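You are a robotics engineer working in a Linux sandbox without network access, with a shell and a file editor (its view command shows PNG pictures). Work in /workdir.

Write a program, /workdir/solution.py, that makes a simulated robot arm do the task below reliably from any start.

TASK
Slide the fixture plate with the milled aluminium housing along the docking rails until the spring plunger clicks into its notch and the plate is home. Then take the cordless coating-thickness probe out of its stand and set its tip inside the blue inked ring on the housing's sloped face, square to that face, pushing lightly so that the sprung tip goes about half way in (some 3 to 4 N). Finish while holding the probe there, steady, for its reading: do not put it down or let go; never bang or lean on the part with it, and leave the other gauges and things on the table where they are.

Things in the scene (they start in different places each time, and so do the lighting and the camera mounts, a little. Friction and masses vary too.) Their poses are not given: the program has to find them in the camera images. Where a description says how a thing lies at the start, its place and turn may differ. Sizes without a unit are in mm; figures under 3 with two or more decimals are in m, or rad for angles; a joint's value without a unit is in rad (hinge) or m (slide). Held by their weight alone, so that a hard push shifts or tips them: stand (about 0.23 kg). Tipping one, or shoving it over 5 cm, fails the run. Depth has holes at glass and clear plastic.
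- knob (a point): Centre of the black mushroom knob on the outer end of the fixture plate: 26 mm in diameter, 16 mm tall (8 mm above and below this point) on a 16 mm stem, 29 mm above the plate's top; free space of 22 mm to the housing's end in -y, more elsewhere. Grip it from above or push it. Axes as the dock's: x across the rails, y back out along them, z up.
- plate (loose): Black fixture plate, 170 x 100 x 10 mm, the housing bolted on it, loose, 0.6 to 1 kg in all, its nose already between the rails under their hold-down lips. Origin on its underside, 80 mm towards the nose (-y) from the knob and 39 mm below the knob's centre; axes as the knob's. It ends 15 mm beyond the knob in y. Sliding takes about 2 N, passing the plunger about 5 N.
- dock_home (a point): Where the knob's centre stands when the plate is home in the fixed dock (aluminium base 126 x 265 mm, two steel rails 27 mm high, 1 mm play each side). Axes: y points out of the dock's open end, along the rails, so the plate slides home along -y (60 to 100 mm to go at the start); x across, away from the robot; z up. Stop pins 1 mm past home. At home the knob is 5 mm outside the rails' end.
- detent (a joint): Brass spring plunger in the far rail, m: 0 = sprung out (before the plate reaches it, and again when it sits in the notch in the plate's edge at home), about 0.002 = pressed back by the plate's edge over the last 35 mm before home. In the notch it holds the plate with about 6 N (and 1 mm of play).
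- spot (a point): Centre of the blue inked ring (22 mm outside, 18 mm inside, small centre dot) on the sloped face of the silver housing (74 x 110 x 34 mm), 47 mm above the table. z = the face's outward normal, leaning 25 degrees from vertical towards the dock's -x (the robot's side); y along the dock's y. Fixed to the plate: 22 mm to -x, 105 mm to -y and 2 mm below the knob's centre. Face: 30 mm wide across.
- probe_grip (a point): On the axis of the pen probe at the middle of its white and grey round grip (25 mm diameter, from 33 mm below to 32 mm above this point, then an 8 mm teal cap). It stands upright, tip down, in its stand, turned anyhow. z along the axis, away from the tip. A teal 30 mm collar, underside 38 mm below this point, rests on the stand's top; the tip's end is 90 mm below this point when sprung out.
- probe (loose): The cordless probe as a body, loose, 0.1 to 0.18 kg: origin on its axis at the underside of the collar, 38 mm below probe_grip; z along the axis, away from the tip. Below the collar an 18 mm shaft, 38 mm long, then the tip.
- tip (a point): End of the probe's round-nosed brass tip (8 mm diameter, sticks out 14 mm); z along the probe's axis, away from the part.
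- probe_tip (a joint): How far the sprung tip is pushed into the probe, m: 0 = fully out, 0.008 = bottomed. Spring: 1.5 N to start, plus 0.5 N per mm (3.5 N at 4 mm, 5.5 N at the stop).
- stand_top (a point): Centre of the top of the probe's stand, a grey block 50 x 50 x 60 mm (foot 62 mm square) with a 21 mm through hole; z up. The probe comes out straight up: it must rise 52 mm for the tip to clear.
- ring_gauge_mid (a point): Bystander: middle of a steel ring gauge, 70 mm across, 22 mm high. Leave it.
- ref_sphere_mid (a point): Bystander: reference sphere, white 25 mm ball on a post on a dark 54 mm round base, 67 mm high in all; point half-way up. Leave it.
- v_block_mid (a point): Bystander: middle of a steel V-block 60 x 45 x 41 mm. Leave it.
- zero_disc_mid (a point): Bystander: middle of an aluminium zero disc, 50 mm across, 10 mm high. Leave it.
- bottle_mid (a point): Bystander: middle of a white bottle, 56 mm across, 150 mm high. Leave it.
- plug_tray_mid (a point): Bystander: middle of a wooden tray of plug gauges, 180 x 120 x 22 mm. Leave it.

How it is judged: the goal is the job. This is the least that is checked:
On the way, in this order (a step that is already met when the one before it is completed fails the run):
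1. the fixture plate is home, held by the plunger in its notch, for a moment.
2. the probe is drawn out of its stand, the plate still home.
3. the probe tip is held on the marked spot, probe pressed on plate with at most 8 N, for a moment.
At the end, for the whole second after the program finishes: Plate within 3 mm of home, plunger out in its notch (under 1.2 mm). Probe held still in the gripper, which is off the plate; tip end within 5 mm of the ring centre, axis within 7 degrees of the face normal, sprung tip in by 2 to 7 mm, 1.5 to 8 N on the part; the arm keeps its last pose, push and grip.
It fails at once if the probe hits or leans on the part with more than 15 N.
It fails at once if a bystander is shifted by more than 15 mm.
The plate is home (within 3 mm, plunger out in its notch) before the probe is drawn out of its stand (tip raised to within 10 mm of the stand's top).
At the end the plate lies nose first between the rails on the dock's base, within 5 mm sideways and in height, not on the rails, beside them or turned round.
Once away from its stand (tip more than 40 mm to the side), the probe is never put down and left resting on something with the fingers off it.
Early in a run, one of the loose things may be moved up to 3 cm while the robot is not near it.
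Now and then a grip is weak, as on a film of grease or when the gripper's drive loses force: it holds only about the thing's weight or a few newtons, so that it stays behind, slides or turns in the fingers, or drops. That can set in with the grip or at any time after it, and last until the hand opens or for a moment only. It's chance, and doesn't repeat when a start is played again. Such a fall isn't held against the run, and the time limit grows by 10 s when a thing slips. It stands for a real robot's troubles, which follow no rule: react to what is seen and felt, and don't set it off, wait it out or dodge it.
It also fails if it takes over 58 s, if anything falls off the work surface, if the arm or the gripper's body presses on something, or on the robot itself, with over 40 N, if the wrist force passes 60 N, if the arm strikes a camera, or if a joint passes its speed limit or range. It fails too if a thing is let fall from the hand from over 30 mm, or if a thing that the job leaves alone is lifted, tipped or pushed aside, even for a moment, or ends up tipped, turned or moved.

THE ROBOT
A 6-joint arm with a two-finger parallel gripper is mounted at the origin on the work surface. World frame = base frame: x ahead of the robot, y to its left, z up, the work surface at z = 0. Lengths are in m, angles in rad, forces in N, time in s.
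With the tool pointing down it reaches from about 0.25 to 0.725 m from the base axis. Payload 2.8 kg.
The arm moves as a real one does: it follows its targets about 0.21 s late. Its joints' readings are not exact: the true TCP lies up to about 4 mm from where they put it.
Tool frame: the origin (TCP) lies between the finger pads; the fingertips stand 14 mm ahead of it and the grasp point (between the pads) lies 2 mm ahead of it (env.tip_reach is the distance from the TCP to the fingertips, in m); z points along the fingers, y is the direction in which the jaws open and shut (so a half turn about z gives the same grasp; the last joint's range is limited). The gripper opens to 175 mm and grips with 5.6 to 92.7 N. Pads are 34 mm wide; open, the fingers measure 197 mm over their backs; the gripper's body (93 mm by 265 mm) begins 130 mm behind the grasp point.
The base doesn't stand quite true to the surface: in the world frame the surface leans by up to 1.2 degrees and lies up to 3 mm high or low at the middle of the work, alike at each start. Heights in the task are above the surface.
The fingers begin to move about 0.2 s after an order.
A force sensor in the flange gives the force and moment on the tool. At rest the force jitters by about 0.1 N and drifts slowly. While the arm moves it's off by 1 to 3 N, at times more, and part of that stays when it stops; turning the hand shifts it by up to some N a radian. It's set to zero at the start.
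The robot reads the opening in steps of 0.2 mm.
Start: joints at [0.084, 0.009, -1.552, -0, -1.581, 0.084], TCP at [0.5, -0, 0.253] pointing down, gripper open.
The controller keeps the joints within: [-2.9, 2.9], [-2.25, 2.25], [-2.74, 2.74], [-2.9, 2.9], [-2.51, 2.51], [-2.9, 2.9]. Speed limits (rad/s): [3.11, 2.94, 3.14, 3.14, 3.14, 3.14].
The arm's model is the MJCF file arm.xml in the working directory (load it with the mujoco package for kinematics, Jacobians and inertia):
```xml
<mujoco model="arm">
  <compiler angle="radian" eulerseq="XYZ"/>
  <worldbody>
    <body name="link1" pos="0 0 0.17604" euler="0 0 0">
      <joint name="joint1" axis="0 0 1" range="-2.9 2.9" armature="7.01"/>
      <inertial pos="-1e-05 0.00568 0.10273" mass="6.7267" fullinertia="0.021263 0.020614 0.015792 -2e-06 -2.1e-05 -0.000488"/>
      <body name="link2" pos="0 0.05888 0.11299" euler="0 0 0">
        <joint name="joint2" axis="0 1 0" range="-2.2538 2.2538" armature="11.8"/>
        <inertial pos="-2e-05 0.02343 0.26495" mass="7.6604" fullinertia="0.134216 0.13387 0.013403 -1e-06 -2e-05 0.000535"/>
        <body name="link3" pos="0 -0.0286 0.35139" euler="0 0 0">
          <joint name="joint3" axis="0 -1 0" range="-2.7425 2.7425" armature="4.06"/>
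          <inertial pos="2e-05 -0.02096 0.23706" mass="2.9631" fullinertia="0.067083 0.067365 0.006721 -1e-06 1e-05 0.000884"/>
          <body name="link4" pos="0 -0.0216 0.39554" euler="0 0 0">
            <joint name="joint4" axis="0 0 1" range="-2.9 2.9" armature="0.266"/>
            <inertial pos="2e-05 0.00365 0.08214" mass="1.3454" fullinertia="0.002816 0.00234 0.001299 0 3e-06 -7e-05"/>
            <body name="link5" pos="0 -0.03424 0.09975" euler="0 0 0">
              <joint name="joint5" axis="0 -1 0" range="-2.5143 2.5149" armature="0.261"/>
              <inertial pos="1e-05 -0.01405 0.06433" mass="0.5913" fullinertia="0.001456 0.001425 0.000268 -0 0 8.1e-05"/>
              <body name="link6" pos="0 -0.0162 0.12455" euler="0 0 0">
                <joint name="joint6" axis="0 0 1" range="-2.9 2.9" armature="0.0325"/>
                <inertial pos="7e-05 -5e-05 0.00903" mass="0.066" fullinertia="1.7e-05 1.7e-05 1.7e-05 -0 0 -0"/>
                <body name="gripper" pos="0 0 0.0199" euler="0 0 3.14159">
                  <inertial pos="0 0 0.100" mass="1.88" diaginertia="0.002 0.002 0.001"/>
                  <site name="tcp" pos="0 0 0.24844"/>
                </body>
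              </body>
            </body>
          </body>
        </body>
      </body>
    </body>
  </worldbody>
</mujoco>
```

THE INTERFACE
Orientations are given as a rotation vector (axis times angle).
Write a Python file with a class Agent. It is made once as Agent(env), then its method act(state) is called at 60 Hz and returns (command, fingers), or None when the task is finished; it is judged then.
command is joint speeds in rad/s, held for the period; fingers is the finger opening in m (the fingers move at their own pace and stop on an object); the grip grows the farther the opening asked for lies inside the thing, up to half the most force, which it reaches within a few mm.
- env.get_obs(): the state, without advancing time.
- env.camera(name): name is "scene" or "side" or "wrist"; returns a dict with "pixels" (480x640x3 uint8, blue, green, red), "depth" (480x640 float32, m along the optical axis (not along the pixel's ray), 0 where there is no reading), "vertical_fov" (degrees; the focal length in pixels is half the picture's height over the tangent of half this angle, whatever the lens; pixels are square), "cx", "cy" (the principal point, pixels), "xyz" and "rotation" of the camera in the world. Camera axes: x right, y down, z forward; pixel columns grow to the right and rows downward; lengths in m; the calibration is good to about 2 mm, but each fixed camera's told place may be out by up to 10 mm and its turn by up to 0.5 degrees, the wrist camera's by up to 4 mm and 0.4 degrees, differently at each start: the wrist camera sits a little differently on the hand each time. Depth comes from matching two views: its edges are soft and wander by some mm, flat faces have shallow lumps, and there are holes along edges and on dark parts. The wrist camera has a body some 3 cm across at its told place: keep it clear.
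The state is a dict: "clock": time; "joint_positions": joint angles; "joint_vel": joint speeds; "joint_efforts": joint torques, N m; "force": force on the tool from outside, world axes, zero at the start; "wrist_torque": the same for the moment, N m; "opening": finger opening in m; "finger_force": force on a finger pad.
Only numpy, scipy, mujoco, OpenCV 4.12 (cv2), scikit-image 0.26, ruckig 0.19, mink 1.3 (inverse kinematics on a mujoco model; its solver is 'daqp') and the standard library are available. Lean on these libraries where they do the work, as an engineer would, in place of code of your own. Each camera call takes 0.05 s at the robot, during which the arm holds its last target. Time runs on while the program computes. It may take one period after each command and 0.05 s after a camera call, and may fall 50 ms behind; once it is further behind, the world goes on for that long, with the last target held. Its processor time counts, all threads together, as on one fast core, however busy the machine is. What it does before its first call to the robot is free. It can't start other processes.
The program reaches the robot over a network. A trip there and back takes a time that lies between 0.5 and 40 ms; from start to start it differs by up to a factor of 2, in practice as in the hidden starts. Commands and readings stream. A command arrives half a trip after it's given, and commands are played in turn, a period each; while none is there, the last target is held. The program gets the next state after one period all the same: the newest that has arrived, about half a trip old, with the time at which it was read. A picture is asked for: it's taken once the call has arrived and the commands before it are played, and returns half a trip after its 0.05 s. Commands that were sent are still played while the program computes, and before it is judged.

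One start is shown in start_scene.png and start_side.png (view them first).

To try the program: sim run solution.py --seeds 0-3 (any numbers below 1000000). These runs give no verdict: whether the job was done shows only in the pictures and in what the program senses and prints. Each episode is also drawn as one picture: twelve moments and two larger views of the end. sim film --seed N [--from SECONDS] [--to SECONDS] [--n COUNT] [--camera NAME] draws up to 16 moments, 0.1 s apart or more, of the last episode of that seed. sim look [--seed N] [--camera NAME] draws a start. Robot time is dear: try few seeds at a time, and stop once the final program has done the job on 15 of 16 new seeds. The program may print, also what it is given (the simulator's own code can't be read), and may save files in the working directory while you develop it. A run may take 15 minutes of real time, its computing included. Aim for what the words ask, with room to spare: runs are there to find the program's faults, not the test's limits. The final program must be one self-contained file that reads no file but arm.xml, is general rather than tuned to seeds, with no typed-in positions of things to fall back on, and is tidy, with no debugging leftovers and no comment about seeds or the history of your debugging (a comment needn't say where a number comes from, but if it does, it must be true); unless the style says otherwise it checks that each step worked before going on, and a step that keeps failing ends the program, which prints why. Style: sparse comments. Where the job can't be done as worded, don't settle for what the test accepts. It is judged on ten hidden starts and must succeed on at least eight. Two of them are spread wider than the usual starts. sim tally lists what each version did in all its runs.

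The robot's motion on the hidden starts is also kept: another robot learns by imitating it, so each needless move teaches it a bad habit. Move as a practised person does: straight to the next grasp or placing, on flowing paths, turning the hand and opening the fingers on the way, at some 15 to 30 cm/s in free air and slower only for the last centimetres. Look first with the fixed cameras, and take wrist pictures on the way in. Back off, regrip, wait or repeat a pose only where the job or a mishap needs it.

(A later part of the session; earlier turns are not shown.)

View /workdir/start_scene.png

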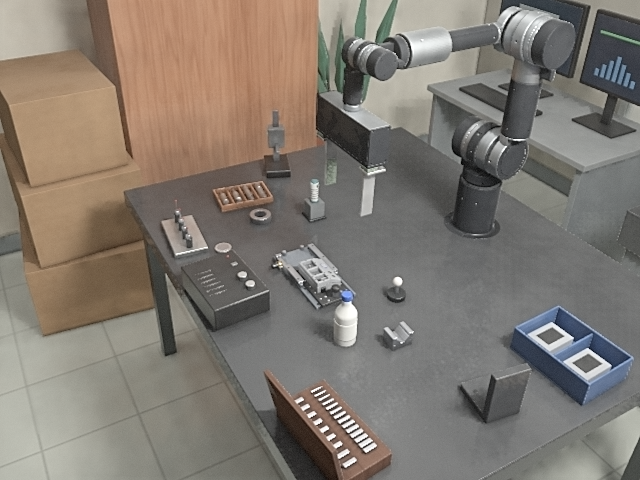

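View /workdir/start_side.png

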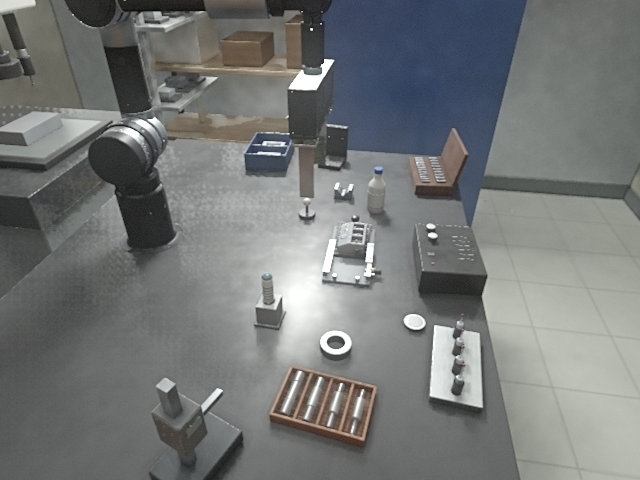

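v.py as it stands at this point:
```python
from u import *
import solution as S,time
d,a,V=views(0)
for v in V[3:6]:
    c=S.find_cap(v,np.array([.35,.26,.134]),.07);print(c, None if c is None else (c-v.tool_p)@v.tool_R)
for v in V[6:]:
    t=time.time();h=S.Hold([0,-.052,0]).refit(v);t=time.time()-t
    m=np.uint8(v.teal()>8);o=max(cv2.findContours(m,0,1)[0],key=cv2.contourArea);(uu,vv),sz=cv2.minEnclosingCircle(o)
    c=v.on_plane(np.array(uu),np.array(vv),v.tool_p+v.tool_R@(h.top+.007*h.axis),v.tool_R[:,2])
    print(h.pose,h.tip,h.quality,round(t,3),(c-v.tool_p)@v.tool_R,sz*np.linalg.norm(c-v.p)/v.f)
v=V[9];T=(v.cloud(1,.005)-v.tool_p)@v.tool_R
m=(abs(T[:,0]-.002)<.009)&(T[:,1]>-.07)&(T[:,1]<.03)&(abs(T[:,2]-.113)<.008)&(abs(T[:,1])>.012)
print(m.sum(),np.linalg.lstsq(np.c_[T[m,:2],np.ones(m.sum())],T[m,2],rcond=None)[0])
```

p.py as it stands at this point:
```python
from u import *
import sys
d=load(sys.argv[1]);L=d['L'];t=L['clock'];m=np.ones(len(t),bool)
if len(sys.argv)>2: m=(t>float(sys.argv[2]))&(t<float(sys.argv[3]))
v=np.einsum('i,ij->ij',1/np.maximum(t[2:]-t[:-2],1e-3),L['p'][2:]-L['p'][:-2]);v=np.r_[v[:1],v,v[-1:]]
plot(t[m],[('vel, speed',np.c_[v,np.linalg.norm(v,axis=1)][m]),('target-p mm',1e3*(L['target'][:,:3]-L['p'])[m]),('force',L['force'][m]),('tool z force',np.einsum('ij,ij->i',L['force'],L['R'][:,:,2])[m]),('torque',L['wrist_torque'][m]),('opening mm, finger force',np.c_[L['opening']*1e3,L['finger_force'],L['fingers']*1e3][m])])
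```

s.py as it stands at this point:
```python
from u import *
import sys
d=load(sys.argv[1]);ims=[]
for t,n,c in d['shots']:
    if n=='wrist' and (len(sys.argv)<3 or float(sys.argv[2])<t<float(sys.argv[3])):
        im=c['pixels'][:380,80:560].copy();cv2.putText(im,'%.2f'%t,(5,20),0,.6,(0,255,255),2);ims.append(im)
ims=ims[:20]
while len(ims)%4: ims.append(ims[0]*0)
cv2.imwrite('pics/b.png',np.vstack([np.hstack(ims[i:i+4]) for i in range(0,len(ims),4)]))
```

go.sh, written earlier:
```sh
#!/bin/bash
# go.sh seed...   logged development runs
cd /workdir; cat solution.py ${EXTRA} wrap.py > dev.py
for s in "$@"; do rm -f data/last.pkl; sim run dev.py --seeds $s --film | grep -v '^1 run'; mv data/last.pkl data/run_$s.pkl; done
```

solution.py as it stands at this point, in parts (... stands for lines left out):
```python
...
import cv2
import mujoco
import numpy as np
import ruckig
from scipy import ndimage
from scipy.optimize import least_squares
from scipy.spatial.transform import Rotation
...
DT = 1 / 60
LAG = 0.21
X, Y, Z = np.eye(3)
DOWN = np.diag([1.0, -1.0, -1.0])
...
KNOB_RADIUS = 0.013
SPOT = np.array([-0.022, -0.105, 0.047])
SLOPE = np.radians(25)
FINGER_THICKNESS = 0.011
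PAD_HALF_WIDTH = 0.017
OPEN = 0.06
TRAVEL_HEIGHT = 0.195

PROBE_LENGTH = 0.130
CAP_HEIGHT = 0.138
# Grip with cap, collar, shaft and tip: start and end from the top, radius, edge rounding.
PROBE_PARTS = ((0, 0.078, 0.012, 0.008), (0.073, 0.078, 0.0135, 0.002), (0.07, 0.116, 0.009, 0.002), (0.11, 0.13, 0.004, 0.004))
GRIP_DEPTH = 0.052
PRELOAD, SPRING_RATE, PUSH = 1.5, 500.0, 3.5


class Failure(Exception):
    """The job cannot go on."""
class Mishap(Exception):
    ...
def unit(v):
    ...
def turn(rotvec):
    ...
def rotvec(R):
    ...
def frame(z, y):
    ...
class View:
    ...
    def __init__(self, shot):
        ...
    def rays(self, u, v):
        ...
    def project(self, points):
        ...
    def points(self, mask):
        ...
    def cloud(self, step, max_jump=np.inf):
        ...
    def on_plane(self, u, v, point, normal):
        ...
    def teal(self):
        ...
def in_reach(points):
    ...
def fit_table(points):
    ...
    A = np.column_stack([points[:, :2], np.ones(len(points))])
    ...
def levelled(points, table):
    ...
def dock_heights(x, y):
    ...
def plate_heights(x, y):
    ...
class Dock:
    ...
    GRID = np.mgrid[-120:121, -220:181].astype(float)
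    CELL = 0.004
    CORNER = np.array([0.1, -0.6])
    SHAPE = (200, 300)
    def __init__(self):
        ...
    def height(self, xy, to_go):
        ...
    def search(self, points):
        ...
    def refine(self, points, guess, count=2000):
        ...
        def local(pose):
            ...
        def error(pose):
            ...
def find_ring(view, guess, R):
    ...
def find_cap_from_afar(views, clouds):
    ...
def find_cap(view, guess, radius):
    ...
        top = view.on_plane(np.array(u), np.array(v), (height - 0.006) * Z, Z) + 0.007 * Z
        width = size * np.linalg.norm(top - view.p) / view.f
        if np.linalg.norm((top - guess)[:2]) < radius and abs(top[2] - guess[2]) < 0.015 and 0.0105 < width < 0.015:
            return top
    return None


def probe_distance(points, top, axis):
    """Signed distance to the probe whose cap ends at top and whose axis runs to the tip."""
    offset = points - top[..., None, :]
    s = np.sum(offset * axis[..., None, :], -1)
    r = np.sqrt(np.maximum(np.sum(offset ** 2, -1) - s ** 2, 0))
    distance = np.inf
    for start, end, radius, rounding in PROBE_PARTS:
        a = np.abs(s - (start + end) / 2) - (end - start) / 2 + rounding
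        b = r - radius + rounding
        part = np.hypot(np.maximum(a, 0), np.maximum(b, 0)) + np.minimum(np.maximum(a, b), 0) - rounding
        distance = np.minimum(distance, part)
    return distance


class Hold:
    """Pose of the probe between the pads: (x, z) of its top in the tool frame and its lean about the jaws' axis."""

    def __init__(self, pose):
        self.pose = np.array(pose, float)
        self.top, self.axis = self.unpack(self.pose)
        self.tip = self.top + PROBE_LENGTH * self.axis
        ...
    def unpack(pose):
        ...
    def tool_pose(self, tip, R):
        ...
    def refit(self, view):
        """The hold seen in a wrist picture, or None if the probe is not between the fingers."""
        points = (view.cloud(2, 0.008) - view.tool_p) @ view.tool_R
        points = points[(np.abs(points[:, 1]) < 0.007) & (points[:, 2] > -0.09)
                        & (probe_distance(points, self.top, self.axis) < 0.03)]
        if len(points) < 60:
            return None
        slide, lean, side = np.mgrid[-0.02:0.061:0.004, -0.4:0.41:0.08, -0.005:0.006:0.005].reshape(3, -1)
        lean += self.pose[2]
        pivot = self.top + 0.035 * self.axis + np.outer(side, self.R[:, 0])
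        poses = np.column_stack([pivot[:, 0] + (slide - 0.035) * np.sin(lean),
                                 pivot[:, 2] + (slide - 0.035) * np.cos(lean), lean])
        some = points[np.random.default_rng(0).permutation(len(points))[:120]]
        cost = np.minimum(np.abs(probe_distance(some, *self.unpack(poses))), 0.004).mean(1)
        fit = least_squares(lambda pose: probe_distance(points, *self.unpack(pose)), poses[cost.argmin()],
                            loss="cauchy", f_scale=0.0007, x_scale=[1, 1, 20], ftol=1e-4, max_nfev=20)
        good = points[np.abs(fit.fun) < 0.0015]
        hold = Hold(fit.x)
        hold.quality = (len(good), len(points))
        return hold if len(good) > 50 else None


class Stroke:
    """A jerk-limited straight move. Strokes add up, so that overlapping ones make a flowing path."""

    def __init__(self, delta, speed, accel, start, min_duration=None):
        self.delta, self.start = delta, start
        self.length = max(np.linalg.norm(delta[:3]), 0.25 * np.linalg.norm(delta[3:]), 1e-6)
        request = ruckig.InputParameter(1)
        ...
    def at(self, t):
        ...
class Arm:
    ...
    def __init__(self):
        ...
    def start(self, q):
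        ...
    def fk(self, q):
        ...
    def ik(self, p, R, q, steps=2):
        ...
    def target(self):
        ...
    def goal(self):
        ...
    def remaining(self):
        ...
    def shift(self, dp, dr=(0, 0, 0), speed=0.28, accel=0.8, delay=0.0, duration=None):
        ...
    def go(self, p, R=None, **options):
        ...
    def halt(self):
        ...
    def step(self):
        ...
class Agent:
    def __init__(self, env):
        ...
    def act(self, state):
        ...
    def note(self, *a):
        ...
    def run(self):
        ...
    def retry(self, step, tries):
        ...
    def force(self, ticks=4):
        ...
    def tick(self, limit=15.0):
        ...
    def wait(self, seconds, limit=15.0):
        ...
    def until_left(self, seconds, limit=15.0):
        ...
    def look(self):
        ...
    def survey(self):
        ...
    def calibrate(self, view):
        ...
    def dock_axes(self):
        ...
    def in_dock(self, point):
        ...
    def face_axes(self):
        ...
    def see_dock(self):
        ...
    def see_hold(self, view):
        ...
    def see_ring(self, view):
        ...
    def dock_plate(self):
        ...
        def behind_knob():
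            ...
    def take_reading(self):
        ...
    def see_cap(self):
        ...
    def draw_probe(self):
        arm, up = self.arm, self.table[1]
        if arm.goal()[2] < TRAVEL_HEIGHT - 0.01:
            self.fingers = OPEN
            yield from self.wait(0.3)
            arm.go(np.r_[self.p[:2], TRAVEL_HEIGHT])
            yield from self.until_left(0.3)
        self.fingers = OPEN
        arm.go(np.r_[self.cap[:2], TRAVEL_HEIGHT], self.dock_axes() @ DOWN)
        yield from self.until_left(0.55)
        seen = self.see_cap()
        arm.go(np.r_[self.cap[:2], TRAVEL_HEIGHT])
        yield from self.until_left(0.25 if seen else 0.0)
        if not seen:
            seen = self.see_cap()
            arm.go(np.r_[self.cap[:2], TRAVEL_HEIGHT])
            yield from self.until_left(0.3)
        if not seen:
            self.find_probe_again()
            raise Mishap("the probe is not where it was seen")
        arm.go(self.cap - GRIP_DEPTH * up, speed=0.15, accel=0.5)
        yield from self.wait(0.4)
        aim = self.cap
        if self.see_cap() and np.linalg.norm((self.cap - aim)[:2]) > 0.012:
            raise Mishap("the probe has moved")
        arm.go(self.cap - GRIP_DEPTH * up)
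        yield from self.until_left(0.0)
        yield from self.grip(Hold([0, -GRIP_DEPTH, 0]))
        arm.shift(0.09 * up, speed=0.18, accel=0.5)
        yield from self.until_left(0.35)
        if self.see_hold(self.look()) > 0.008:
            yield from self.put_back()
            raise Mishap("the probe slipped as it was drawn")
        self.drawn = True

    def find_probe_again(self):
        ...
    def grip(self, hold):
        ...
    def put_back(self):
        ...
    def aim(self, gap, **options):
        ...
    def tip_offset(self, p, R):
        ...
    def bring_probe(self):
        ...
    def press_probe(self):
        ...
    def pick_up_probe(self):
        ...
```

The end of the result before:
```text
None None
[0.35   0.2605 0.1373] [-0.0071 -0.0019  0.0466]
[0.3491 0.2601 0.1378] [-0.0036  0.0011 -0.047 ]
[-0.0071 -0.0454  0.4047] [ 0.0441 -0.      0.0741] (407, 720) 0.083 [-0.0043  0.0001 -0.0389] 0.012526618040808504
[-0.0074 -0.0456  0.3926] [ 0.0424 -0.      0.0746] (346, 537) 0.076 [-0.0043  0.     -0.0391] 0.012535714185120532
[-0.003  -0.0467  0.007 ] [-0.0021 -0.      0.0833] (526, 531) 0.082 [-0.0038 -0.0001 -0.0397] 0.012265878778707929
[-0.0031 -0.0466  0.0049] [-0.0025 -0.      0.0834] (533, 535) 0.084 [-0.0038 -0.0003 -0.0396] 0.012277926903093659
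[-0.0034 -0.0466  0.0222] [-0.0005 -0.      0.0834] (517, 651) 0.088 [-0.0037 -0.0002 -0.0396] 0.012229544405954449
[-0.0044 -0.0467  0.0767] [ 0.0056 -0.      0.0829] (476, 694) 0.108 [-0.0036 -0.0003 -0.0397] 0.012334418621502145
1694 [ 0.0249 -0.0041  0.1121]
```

```bash
cd /workdir; python3 - <<'E'
s=open('solution.py').read()
a=s.index('def probe_distance');b=s.index('class Hold')
s=s[:a]+'''def probe_profile():
    """Signed distance to the probe in half millimetres along its axis (from 0.1 m above its top) and out from it."""
    s, r = np.mgrid[-200:461, 0:201] / 2000
    distances = []
    for start, end, radius, rounding in PROBE_PARTS:
        a = np.abs(s - (start + end) / 2) - (end - start) / 2 + rounding
        b = r - radius + rounding
        distances.append(np.hypot(np.maximum(a, 0), np.maximum(b, 0)) + np.minimum(np.maximum(a, b), 0) - rounding)
    return np.min(distances, 0)


PROFILE = probe_profile()


def probe_distance(points, top, axis):
    """Signed distance of points to the probe; top and axis (towards the tip) may hold many poses."""
    s = axis @ points.T - np.sum(top * axis, -1)[..., None]
    squared = np.sum(points ** 2, -1) - 2 * top @ points.T + np.sum(top ** 2, -1)[..., None]
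    r = np.sqrt(np.maximum(squared - s ** 2, 0))
    return ndimage.map_coordinates(PROFILE, [s * 2000 + 200, r * 2000], order=1, mode="nearest")


def thinned(points, cell):
    """One point for each occupied cell."""
    key = np.floor(points / cell).astype(np.int64) @ [1, 1 << 20, 1 << 40]
    return points[np.unique(key, return_index=True)[1]]


'''+s[b:]
a=s.index('        points = (view.cloud(2, 0.008)');b=s.index('class Stroke')
s=s[:a]+'''        points = (view.cloud(2, 0.006) - view.tool_p) @ view.tool_R
        points = points[(np.abs(points[:, 1]) < 0.006) & (points[:, 2] > -0.09)]
        points = points[(probe_distance(points, self.top, self.axis) < 0.025) & ((points - self.top) @ self.axis < 0.11)]
        points = thinned(points, 0.003)
        if len(points) < 30:
            return None
        slide, lean, side = np.mgrid[-0.02:0.061:0.004, -0.36:0.37:0.06, -0.006:0.007:0.003].reshape(3, -1)
        lean += self.pose[2]
        pivot = self.top + 0.035 * self.axis + np.outer(side, self.R[:, 0])
        poses = np.column_stack([pivot[:, 0] + (slide - 0.035) * np.sin(lean),
                                 pivot[:, 2] + (slide - 0.035) * np.cos(lean), lean])
        some = points[::1 + len(points) // 70]
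        pose = poses[np.minimum(np.abs(probe_distance(some, *self.unpack(poses))), 0.003).sum(1).argmin()]
        for band in (0.004, 0.0015):
            near = points[np.abs(probe_distance(points, *self.unpack(pose))) < band]
            if len(near) < 30:
                return None
            pose = least_squares(lambda p: probe_distance(near, *self.unpack(p)), pose, loss="soft_l1",
                                 f_scale=0.0005, x_scale=[1, 1, 20], ftol=1e-3, max_nfev=10).x
        hold = Hold(pose)
        hold.quality = (len(near), len(points))
        return hold


'''+s[b:]
s=s.replace("(0, 0.078, 0.012, 0.008)","(0, 0.078, 0.0125, 0.008)")
a=s.index('        yield from self.until_left(0.55)\n        seen = self.see_cap()');b=s.index('        if not seen:\n            self.find_probe')
s=s[:a]+'''        for left in (0.6, 0.15, -0.2):
            yield from self.until_left(left)
            seen = self.see_cap()
            if seen:
                arm.go(np.r_[self.cap[:2], TRAVEL_HEIGHT])
                yield from self.until_left(0.3)
                break
'''+s[b:]
open('solution.py','w').write(s)
E
OMP_NUM_THREADS=1 python3 v.py; ./go.sh 1 2 3
```

```text
None None
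[0.35   0.2605 0.1373] [-0.0071 -0.0019  0.0466]
[0.3491 0.2601 0.1378] [-0.0036  0.0011 -0.047 ]
[-0.0033 -0.0461  0.0076] [-0.0023 -0.      0.0839] (143, 174) 0.04 [-0.0042  0.0001 -0.0391] 0.012512548712191932
[-0.0031 -0.0462  0.0006] [-0.003  -0.      0.0838] (125, 126) 0.037 [-0.0042  0.     -0.0392] 0.012527828557467922
[-0.0035 -0.0464  0.0053] [-0.0028 -0.      0.0836] (127, 129) 0.038 [-0.0039 -0.0001 -0.0394] 0.012285242114045108
[-0.0035 -0.0462  0.0043] [-0.0029 -0.      0.0838] (129, 131) 0.046 [-0.0039 -0.0003 -0.0392] 0.012304384389616913
[-0.0038 -0.0465  0.0177] [-0.0014 -0.      0.0834] (119, 119) 0.038 [-0.0037 -0.0002 -0.0395] 0.012232098748071192
[-0.0031 -0.0463 -0.0063] [-0.0039 -0.      0.0837] (124, 126) 0.039 [-0.0038 -0.0003 -0.0393] 0.012358677033487774
1694 [ 0.0249 -0.0041  0.1121]
seed 1: ran (16.83 s, 0.6 s of it while the program computed)
  peaks (forces smoothed over 0.04 s; joint_speed as a share of its limit): {'wrist_N': 9.95, 'joint_speed': 0.25}
  printed:
    0.00 survey [0.0012 0.0036 0.    ] [ 0.5082 -0.3315  0.134 ] [0.5012 0.1715 0.2222 0.0773] 0.8066
    2.44 dock [0.5017 0.1722 0.2235 0.0787] 0.8629 (array([-0.    , -0.    , -0.0021]), array([-0.009 ,  0.0059,  0.9999]))
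    5.08 stop 0.0001 -0.0033
    5.86 dock [ 0.5007  0.1731  0.2289 -0.0004] 0.8462 (array([-0.    , -0.    , -0.0021]), array([-0.0091,  0.0063,  0.9999]))
    5.86 ring [ 0.0002 -0.0011  0.0007]
    7.69 cap [ 0.5036 -0.3374  0.1435]
    8.44 cap [ 0.5026 -0.3375  0.1429]
    10.38 hold [-0.0002 -0.0494 -0.0128] [-0.0019 -0.      0.0806] (118, 122)
    11.90 hold [-0.0002 -0.0496 -0.0104] [-0.0015 -0.      0.0804] (130, 133)
    11.90 ring [-0.0018 -0.0017  0.0007]
    12.77 hold [-0.0005 -0.0499 -0.0001] [-0.0005 -0.      0.0801] (129, 130)
    12.77 ring [0.0017 0.001  0.0009]
    15.48 hold [-0.0006 -0.0496 -0.0023] [-0.0009 -0.      0.0804] (123, 128)
    15.48 end [ 0.0006 -0.0001 -0.0049] 3.3638
    15.48 ring [ 0.0009 -0.0001  0.0035]
seed 1 drawn, picture: /workdir/pics/film_17_1.png
seed 2: ran (19.37 s, 0.26 s of it while the program computed)
  peaks (forces smoothed over 0.04 s; joint_speed as a share of its limit): {'wrist_N': 10.21, 'joint_speed': 0.4}
  printed:
    0.00 survey [0.0021 0.0001 0.    ] [ 0.6557 -0.2376  0.134 ] [ 0.4946  0.0916 -0.2086  0.0882] 0.7791
    1.87 dock [ 0.4936  0.091  -0.2089  0.0904] 0.8682 (array([-0.    , -0.    , -0.0038]), array([-0.0103,  0.0104,  0.9999]))
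    4.60 stop 0.0006 -0.0028
    5.38 dock [ 0.4935  0.0923 -0.2019 -0.0004] 0.8338 (array([-0.    , -0.    , -0.0041]), array([-0.0106,  0.011 ,  0.9999]))
    5.38 ring [-0.0001 -0.0014  0.0009]
    6.70 cap None
    7.20 cap [ 0.6545 -0.2447  0.1417]
    7.72 cap [ 0.6546 -0.244   0.1415]
    9.67 hold [-0.0006 -0.0101  0.0006] [-0.0006 -0.      0.1199] (76, 77)
    At 9.8 s: the probe left the fingers.
    10.42 cap [ 0.6538 -0.2447  0.1414]
    10.88 cap [ 0.6541 -0.2447  0.1414]
    12.82 hold [-0.001  -0.0498  0.0038] [-0.0005 -0.      0.0802] (129, 132)
    14.22 hold [-0.0012 -0.0497  0.0026] [-0.0009 -0.      0.0803] (121, 123)
    15.09 hold [-0.0008 -0.0496  0.0038] [-0.0003 -0.      0.0804] (125, 128)
    15.09 ring [ 0.0017 -0.      0.0008]
    18.02 hold [-0.0012 -0.0497  0.0013] [-0.001  -0.      0.0803] (121, 126)
    18.02 end [ 0.      0.0004 -0.0063] 3.2395
    18.02 ring [0.0011 0.0004 0.0042]
seed 2 drawn, picture: /workdir/pics/film_18_2.png
seed 3: ran (14.9 s, 0.17 s of it while the program computed)
  peaks (forces smoothed over 0.04 s; joint_speed as a share of its limit): {'wrist_N': 10.44, 'joint_speed': 0.3}
  printed:
    0.00 survey [-0.001   0.0008  0.    ] [ 0.4907 -0.312   0.134 ] [0.5492 0.0351 0.0396 0.0785] 0.8406
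    1.54 dock [0.549  0.0347 0.0463 0.0786] 0.8743 (array([-0.    , -0.    , -0.0004]), array([-0.0089,  0.0052,  0.9999]))
    4.21 stop -0.0 -0.0038
    4.97 dock [0.5488 0.0351 0.0457 0.0004] 0.8429 (array([-0.    , -0.    , -0.0004]), array([-0.0087,  0.006 ,  0.9999]))
    4.97 ring [0.0001 0.0002 0.0011]
    6.26 cap [ 0.4863 -0.3087  0.1445]
    7.01 cap [ 0.4861 -0.3089  0.144 ]
    8.95 hold [-0.0004 -0.0494  0.0064] [ 0.0004 -0.      0.0806] (112, 120)
    9.92 hold [-0.0006 -0.0498  0.0154] [ 0.0014 -0.      0.0802] (114, 123)
    9.92 ring [-0.0016 -0.0024  0.0011]
    10.78 hold [-0.0008 -0.0497  0.0209] [ 0.0019 -0.      0.0803] (116, 120)
    10.78 ring [0.0005 0.001  0.    ]
    13.55 hold [-0.0004 -0.0496  0.0029] [-0.     -0.      0.0804] (123, 126)
    13.55 end [-0.0011 -0.0004 -0.0051] 3.1645
    13.55 ring [0.0003 0.0005 0.001 ]
seed 3 drawn, picture: /workdir/pics/film_19_3.png
```

```bash
cd /workdir; python3 p.py 2; python3 s.py 2
```

View /workdir/pics/a.png

View /workdir/pics/b.png

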